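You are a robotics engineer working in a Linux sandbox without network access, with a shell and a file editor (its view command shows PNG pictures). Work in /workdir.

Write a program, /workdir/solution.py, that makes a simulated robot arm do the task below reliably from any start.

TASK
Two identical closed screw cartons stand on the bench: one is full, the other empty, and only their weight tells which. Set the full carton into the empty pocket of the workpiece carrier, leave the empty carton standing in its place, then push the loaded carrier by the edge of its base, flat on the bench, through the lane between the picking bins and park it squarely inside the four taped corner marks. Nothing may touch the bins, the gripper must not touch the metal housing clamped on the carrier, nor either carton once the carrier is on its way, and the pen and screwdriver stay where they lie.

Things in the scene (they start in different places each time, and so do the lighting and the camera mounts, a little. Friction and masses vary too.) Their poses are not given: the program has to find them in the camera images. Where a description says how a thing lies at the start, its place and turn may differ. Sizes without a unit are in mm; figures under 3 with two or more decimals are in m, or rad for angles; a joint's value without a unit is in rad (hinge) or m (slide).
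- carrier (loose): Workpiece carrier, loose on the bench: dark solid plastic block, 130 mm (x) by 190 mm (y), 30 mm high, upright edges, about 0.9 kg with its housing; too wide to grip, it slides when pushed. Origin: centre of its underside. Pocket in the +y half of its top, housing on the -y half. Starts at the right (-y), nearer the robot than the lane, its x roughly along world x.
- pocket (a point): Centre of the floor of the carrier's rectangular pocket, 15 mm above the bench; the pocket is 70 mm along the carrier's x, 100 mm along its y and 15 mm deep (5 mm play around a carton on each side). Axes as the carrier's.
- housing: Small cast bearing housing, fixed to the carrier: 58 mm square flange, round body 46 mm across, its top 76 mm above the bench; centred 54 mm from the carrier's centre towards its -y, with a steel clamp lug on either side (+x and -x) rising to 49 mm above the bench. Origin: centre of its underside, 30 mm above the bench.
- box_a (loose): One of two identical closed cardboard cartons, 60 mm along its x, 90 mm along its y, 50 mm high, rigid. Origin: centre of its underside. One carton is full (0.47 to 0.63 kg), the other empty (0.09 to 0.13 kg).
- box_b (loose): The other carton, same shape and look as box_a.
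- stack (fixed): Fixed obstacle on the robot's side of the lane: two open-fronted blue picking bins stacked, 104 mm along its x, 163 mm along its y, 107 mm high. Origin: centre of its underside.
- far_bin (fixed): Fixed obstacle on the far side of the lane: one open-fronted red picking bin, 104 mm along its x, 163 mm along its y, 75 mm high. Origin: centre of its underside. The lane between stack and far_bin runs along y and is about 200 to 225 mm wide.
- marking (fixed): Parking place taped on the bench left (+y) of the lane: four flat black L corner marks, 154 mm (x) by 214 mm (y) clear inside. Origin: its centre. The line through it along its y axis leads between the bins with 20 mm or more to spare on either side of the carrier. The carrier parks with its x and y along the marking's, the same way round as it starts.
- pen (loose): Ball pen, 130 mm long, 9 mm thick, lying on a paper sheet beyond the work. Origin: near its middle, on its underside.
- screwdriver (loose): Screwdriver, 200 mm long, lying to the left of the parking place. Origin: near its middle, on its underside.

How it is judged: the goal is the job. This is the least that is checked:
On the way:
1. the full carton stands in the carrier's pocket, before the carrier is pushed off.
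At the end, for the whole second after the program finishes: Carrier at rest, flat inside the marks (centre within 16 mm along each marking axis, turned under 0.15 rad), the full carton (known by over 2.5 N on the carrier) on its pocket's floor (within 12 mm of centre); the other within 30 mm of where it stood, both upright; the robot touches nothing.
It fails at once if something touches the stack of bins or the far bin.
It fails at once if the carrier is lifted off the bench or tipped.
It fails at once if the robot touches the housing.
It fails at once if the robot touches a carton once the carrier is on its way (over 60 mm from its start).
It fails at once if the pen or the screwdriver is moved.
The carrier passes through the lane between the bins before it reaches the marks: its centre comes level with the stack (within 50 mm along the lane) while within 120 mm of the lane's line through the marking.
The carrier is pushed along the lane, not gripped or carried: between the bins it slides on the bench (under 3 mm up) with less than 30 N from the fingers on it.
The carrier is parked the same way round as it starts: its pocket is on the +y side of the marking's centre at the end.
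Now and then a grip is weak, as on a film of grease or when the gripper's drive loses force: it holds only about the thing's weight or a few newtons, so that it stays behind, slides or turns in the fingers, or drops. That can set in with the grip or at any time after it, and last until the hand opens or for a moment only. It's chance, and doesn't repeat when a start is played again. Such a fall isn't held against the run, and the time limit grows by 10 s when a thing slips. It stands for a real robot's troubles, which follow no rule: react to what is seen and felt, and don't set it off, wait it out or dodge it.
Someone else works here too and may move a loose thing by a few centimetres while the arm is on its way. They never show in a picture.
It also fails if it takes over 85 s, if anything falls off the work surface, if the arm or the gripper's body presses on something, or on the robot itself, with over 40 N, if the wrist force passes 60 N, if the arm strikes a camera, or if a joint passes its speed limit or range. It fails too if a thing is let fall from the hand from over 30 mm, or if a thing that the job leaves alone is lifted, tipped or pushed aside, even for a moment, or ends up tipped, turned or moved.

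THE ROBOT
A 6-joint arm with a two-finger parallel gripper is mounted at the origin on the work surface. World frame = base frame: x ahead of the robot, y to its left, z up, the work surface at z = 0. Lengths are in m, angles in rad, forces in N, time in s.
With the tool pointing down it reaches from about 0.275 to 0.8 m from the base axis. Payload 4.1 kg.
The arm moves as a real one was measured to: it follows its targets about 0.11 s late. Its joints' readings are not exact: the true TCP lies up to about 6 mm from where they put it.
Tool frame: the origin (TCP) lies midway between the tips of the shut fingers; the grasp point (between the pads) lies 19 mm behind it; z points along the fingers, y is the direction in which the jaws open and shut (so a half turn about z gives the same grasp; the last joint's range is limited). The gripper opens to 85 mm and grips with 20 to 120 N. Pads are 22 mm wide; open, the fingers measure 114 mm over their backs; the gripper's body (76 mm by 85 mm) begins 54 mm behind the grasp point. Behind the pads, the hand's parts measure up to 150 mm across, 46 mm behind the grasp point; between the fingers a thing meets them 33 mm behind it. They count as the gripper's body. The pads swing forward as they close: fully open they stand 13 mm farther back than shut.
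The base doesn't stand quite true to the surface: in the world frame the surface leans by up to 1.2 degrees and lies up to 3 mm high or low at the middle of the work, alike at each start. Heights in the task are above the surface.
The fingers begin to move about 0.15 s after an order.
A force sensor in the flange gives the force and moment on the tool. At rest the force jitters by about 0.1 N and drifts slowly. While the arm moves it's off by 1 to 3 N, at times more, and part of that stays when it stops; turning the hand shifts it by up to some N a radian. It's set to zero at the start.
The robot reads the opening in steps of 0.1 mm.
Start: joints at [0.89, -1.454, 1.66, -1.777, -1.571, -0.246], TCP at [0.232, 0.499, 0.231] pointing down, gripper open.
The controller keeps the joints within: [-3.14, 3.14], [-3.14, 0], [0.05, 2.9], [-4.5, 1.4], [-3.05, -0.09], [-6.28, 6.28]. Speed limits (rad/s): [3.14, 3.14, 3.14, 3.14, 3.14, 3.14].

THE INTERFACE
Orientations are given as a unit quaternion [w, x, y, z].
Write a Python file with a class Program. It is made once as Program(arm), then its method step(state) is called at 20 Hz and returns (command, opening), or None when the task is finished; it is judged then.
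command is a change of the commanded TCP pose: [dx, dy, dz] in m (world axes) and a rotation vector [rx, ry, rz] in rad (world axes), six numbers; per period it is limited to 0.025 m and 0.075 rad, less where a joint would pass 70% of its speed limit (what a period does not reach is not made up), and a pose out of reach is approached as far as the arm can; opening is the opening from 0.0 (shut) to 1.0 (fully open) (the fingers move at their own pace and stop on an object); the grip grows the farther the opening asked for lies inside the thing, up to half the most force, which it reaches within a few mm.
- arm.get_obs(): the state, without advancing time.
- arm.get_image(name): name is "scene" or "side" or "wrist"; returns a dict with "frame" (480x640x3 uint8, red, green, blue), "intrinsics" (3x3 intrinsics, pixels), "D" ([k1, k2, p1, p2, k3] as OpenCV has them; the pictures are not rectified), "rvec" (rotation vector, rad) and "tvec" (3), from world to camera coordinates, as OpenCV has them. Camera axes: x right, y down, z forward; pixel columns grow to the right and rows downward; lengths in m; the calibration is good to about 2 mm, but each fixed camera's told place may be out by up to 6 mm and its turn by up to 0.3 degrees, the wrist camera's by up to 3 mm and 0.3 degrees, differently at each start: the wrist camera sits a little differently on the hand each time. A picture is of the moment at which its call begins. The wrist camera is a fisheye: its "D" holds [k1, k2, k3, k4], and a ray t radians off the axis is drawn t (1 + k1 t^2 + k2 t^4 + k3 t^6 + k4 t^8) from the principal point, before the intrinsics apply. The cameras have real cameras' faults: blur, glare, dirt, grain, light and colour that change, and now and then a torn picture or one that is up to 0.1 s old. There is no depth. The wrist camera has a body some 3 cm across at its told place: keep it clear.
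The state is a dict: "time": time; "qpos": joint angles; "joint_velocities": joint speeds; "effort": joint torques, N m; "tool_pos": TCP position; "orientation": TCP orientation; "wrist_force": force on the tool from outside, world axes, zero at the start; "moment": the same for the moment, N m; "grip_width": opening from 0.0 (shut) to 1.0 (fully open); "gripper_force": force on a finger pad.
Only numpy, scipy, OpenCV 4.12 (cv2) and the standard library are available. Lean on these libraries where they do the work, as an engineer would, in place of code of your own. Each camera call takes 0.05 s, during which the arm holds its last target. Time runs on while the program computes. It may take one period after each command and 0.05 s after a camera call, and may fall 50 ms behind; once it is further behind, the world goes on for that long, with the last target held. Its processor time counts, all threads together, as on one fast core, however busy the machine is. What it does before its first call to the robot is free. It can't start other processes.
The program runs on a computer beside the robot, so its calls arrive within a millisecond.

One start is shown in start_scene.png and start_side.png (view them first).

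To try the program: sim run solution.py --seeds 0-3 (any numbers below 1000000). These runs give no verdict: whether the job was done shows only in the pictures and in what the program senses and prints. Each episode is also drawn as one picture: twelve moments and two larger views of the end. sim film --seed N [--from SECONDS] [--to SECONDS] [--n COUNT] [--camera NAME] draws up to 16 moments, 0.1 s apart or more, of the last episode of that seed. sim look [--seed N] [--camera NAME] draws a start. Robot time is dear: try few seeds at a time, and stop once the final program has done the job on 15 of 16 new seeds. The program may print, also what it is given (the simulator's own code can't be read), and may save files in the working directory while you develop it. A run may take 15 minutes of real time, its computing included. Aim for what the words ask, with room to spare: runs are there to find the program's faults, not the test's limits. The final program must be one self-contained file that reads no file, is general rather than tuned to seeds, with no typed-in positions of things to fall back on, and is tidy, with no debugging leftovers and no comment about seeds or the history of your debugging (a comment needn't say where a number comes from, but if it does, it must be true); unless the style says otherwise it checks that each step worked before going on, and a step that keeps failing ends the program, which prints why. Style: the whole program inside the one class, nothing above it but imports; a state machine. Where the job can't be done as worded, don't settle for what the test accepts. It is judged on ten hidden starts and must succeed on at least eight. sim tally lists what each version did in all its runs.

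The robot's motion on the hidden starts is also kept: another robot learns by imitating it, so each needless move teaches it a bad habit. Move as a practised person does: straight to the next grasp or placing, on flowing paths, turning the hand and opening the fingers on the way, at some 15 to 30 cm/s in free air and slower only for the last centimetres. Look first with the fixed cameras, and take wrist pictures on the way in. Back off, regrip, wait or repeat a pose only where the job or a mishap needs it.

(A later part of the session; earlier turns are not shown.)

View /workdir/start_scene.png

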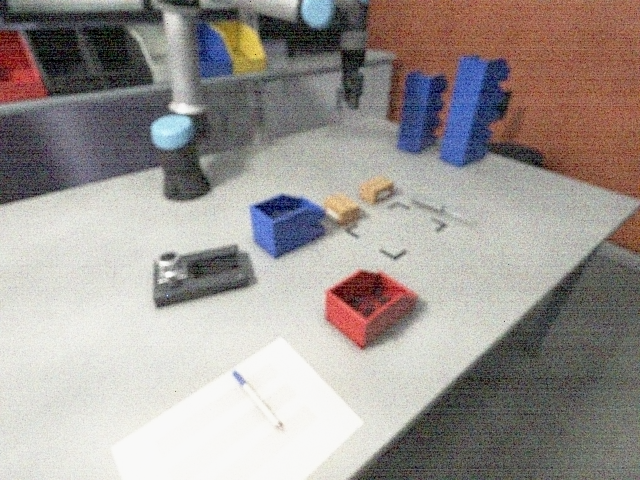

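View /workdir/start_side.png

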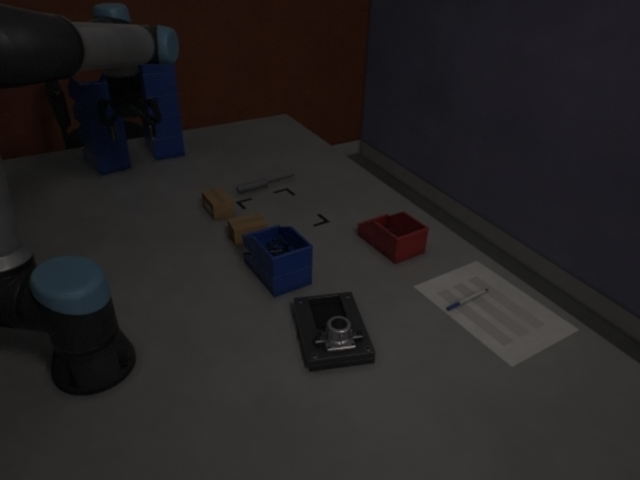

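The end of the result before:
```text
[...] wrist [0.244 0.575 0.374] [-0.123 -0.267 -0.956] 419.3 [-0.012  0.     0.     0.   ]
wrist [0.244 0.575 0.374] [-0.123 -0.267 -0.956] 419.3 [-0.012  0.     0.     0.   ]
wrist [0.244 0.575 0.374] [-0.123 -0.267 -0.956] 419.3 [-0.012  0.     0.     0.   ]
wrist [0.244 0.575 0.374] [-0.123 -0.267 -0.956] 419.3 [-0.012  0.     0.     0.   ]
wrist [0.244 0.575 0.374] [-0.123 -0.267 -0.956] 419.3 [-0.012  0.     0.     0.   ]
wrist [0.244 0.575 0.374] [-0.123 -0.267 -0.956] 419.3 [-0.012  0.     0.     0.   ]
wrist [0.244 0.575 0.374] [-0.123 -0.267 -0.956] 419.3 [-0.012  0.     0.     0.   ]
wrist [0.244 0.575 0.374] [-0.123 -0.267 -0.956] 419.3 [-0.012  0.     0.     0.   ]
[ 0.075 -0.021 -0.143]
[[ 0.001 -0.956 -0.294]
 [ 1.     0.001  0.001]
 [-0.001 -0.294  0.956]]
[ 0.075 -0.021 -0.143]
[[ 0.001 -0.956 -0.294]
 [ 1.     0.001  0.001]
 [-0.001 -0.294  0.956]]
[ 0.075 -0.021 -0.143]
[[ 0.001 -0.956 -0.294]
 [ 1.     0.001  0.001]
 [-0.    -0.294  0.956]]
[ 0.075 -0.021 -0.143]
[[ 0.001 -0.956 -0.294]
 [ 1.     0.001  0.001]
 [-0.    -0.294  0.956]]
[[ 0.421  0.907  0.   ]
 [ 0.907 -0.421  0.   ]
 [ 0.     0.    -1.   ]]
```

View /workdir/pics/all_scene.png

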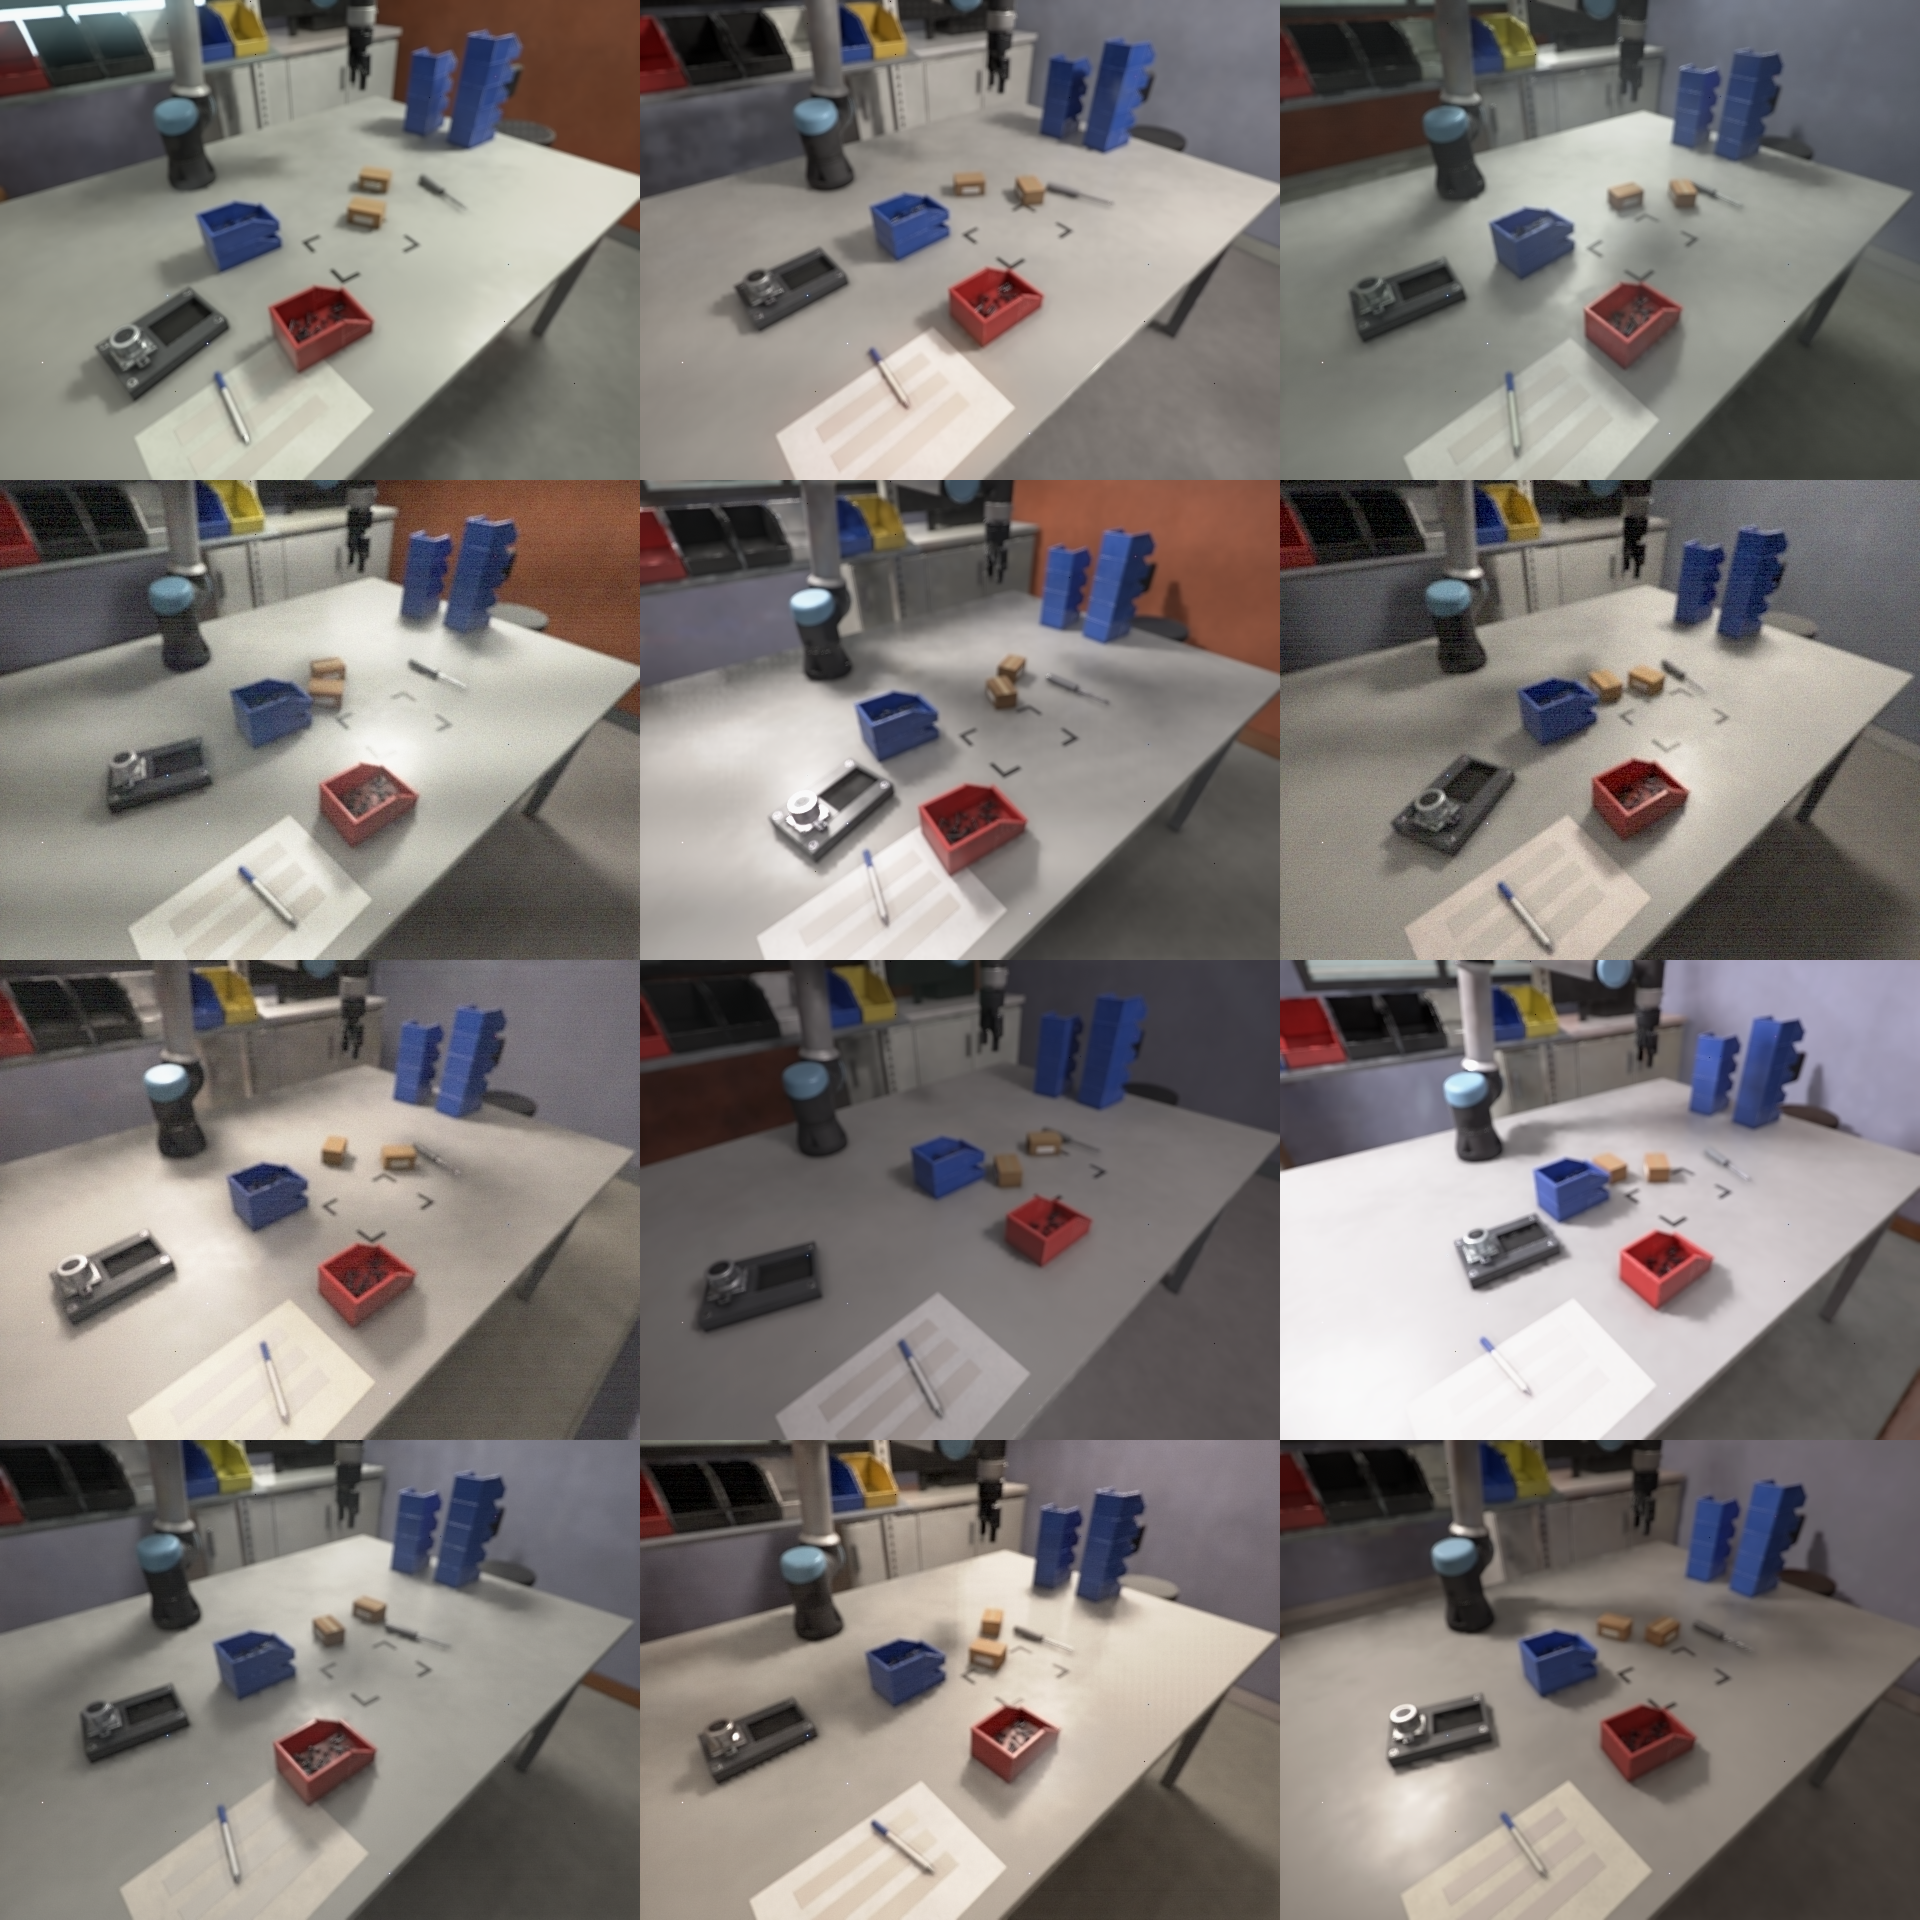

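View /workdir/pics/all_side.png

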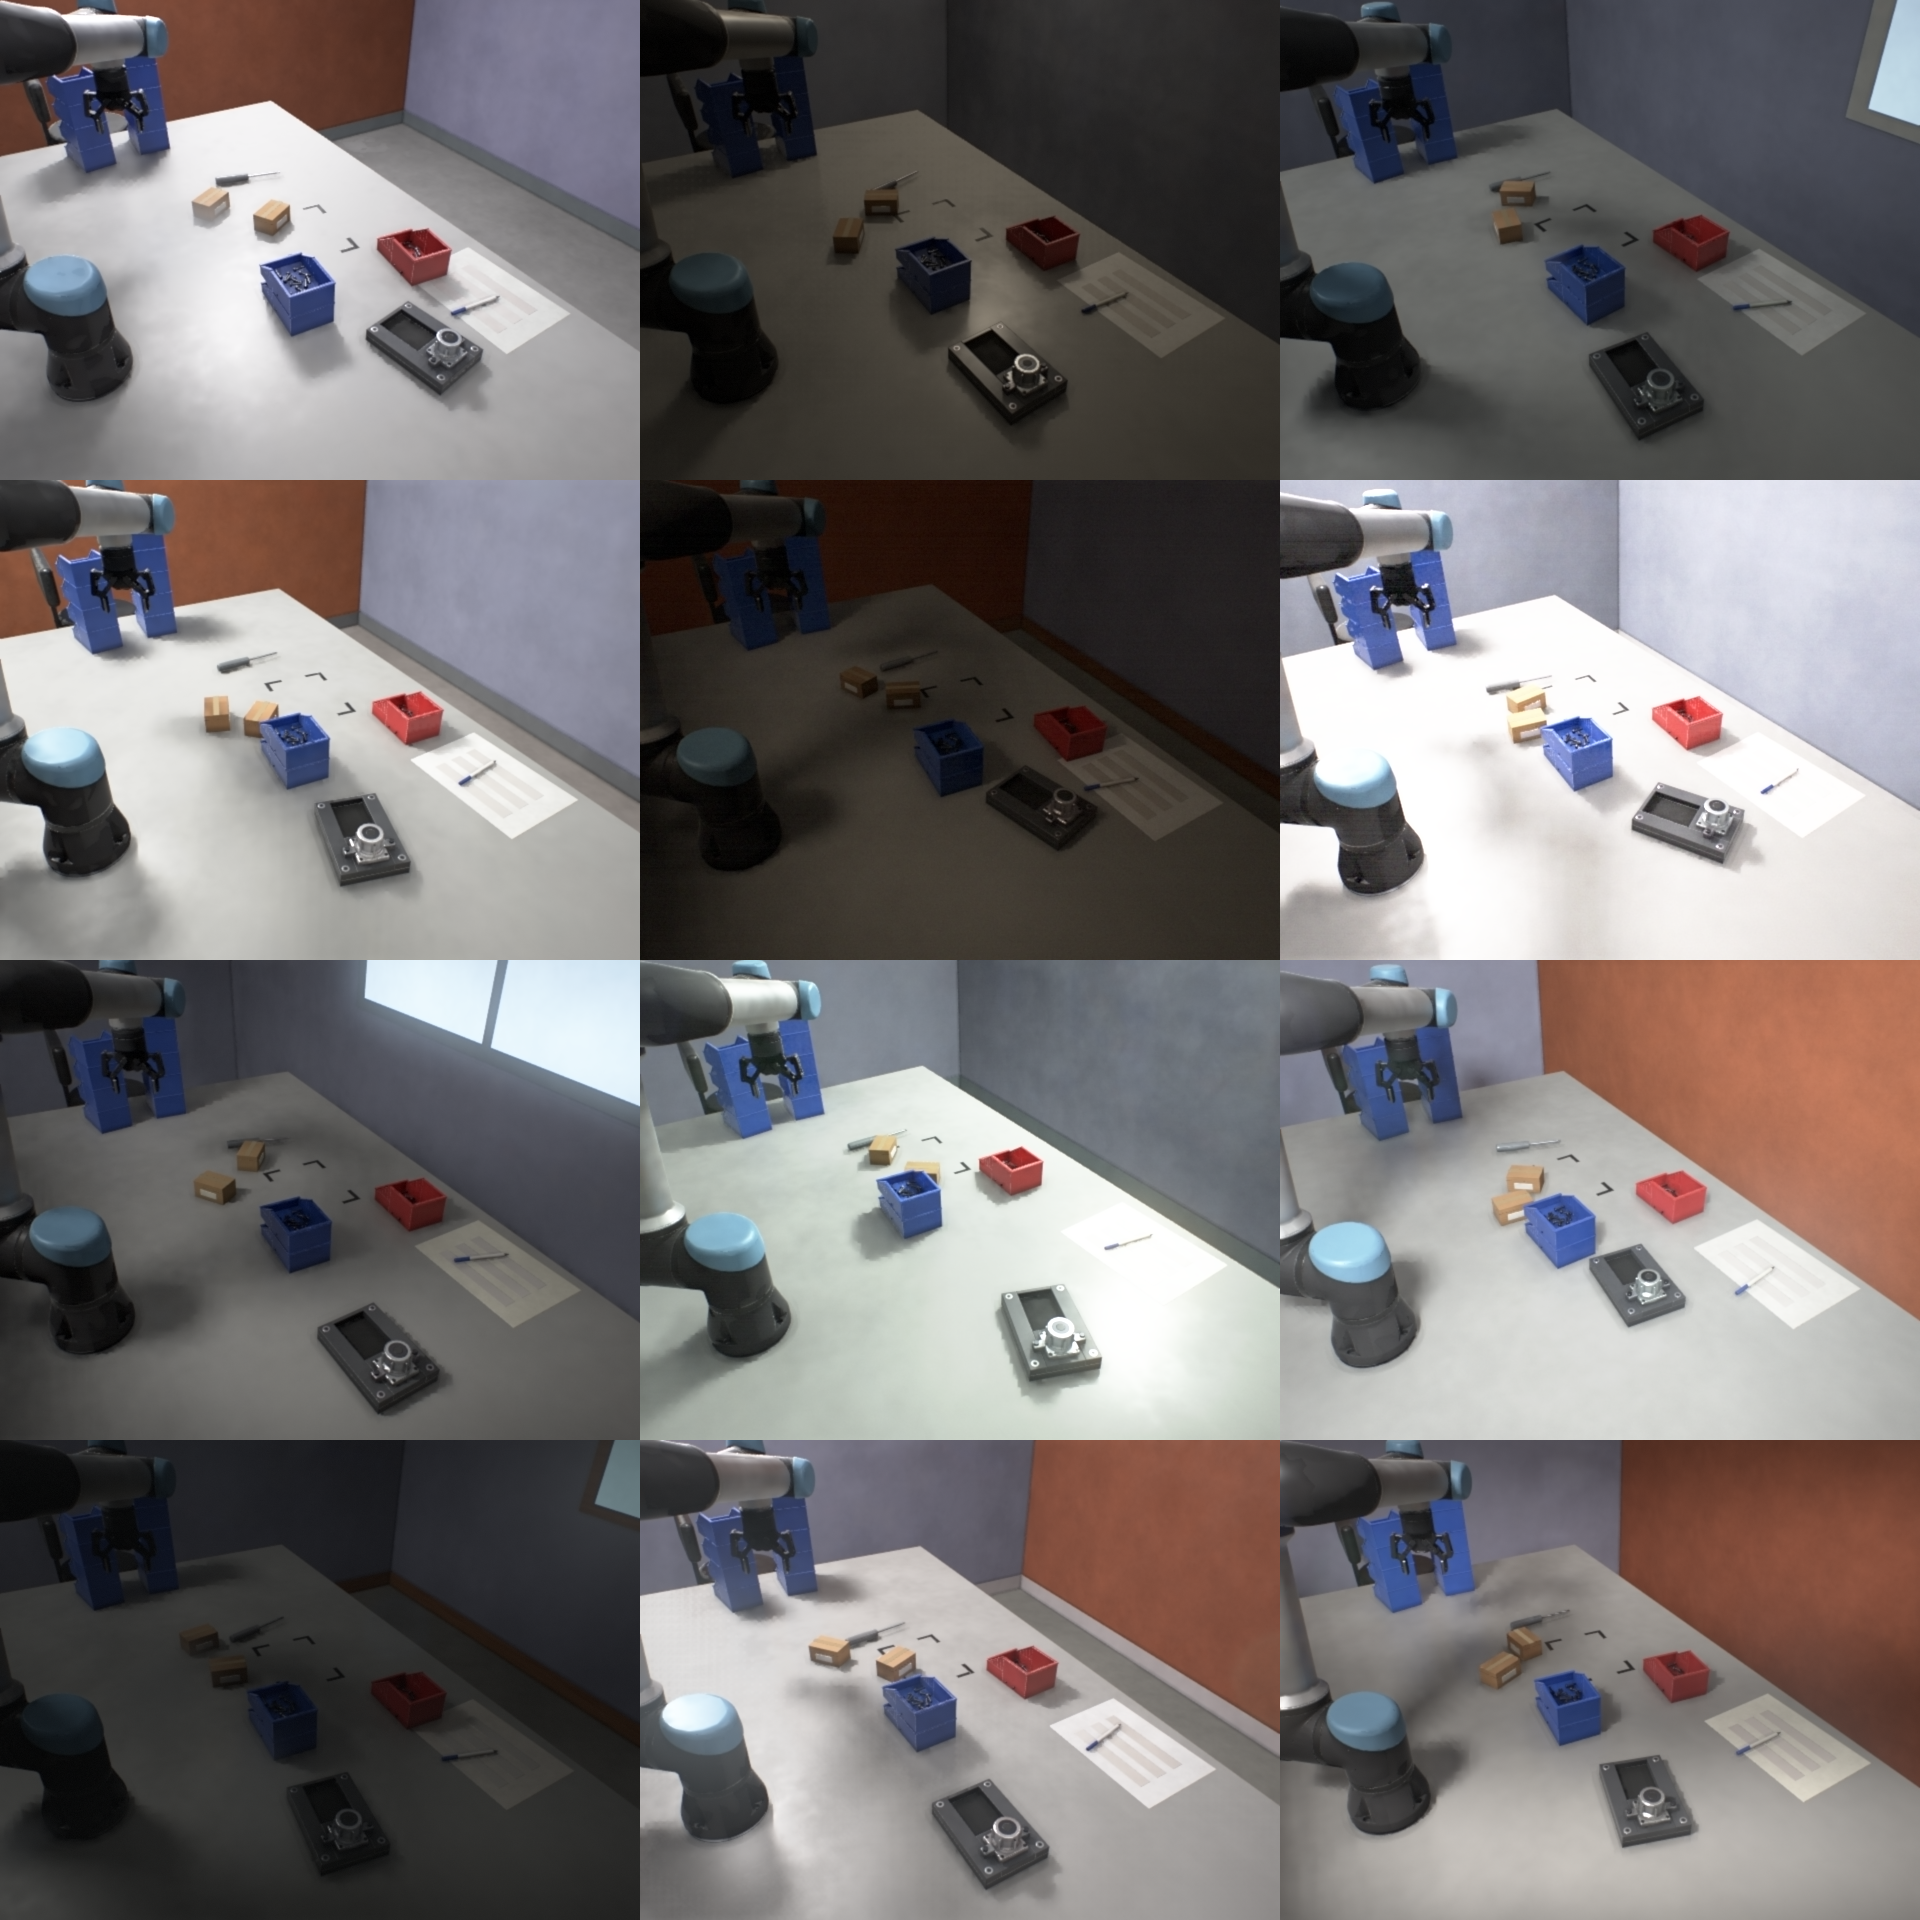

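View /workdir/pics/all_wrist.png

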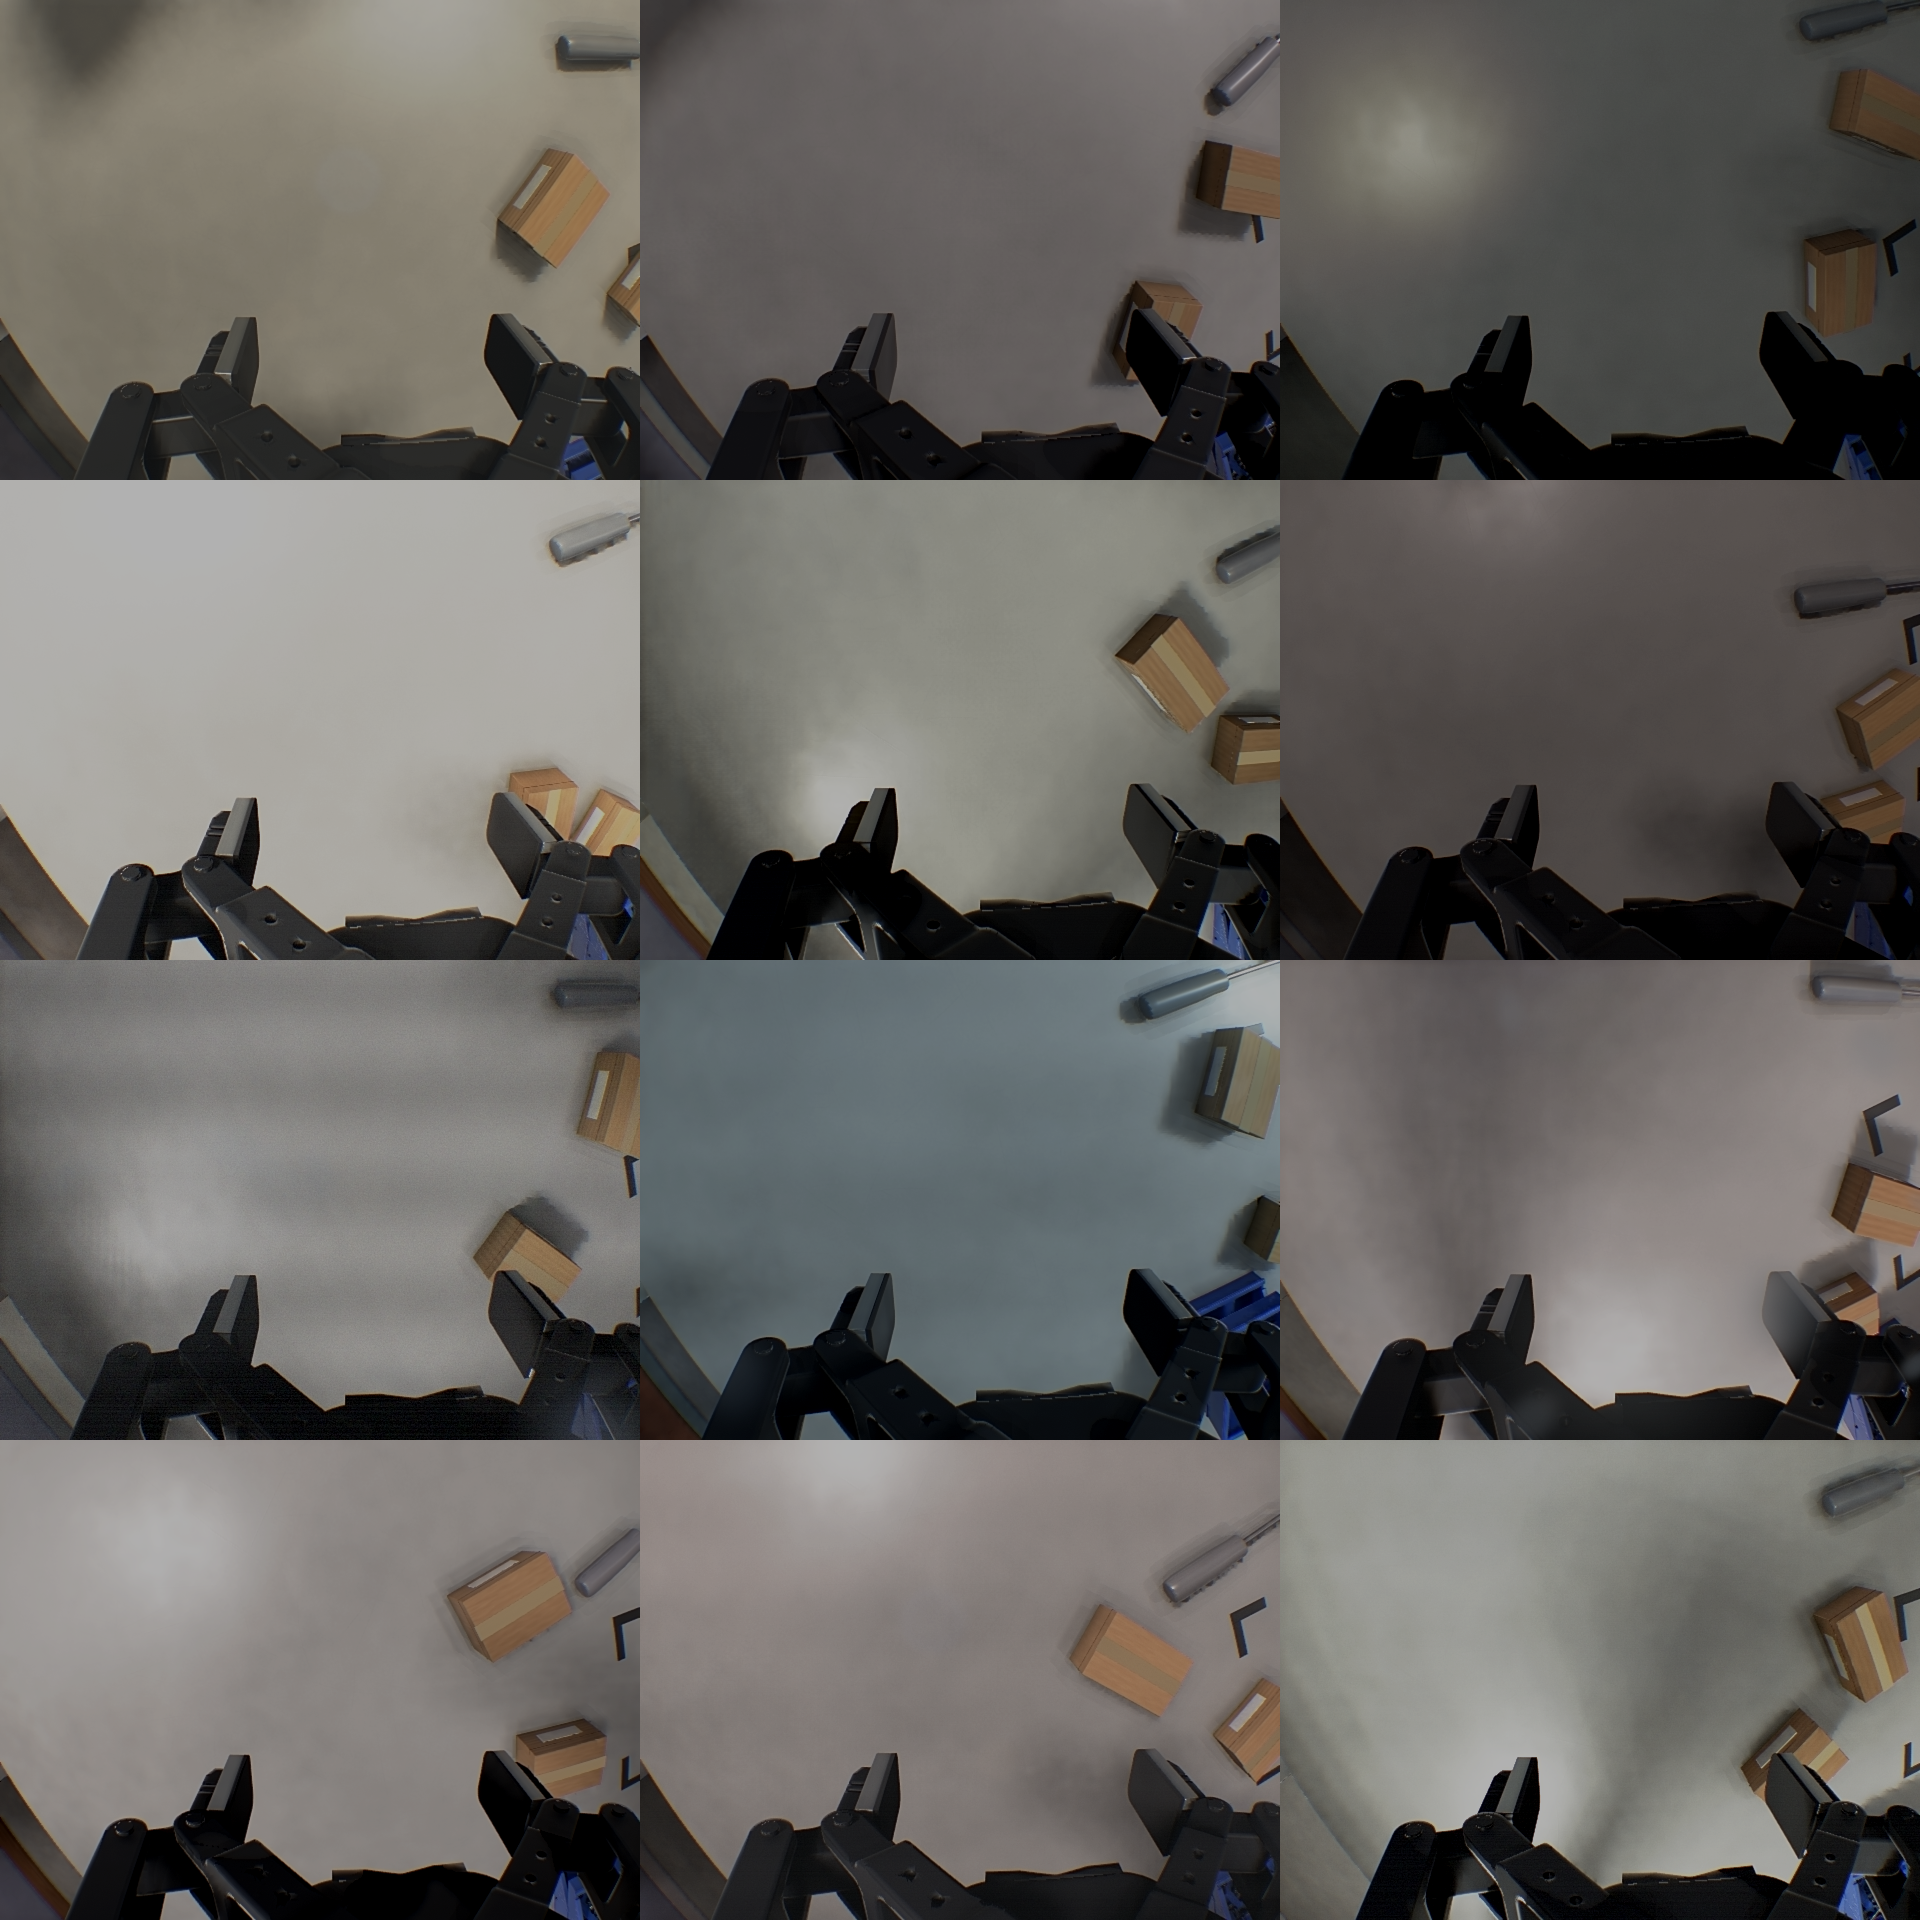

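```bash
cd /workdir; cat > m2.py <<'E'
import pickle,glob,cv2,numpy as np
D=[pickle.load(open(f,'rb')) for f in sorted(glob.glob('d/g*.pkl'))]
def top(im,z=0):
    xs=np.arange(0.15,0.9,0.0016);ys=np.arange(0.55,-0.5,-0.0016)
    X,Y=np.meshgrid(xs,ys);P=np.stack([X,Y,X*0+z],-1).reshape(-1,3)
    R=cv2.Rodrigues(im['rvec'])[0];C=P@R.T+im['tvec'];u=(C/C[:,2:])@im['intrinsics'].T
    u=u.reshape(*X.shape,3).astype(np.float32)
    o=cv2.remap(im['frame'][:,:,::-1].copy(),u[...,0],u[...,1],cv2.INTER_CUBIC)
    o=np.clip(o*(150/np.median(o[o>0])),0,255).astype(np.uint8)
    for x in np.arange(.2,.9,.1): cv2.line(o,(int((x-.15)/.0016),0),(int((x-.15)/.0016),999),(0,160,0),1)
    for y in np.arange(-.4,.55,.1): cv2.line(o,(0,int((.55-y)/.0016)),(999,int((.55-y)/.0016)),(0,160,0) if abs(y)>.01 else (0,0,255),1)
    return o
for n in('scene','side'):
    ims=[top(d[n]) for d in D]
    cv2.imwrite(f'pics/top_{n}.png',np.vstack([np.hstack(ims[i*4:i*4+4]) for i in range(3)]))
E
python3 m2.py
```

View /workdir/pics/top_scene.png

View /workdir/pics/top_side.png

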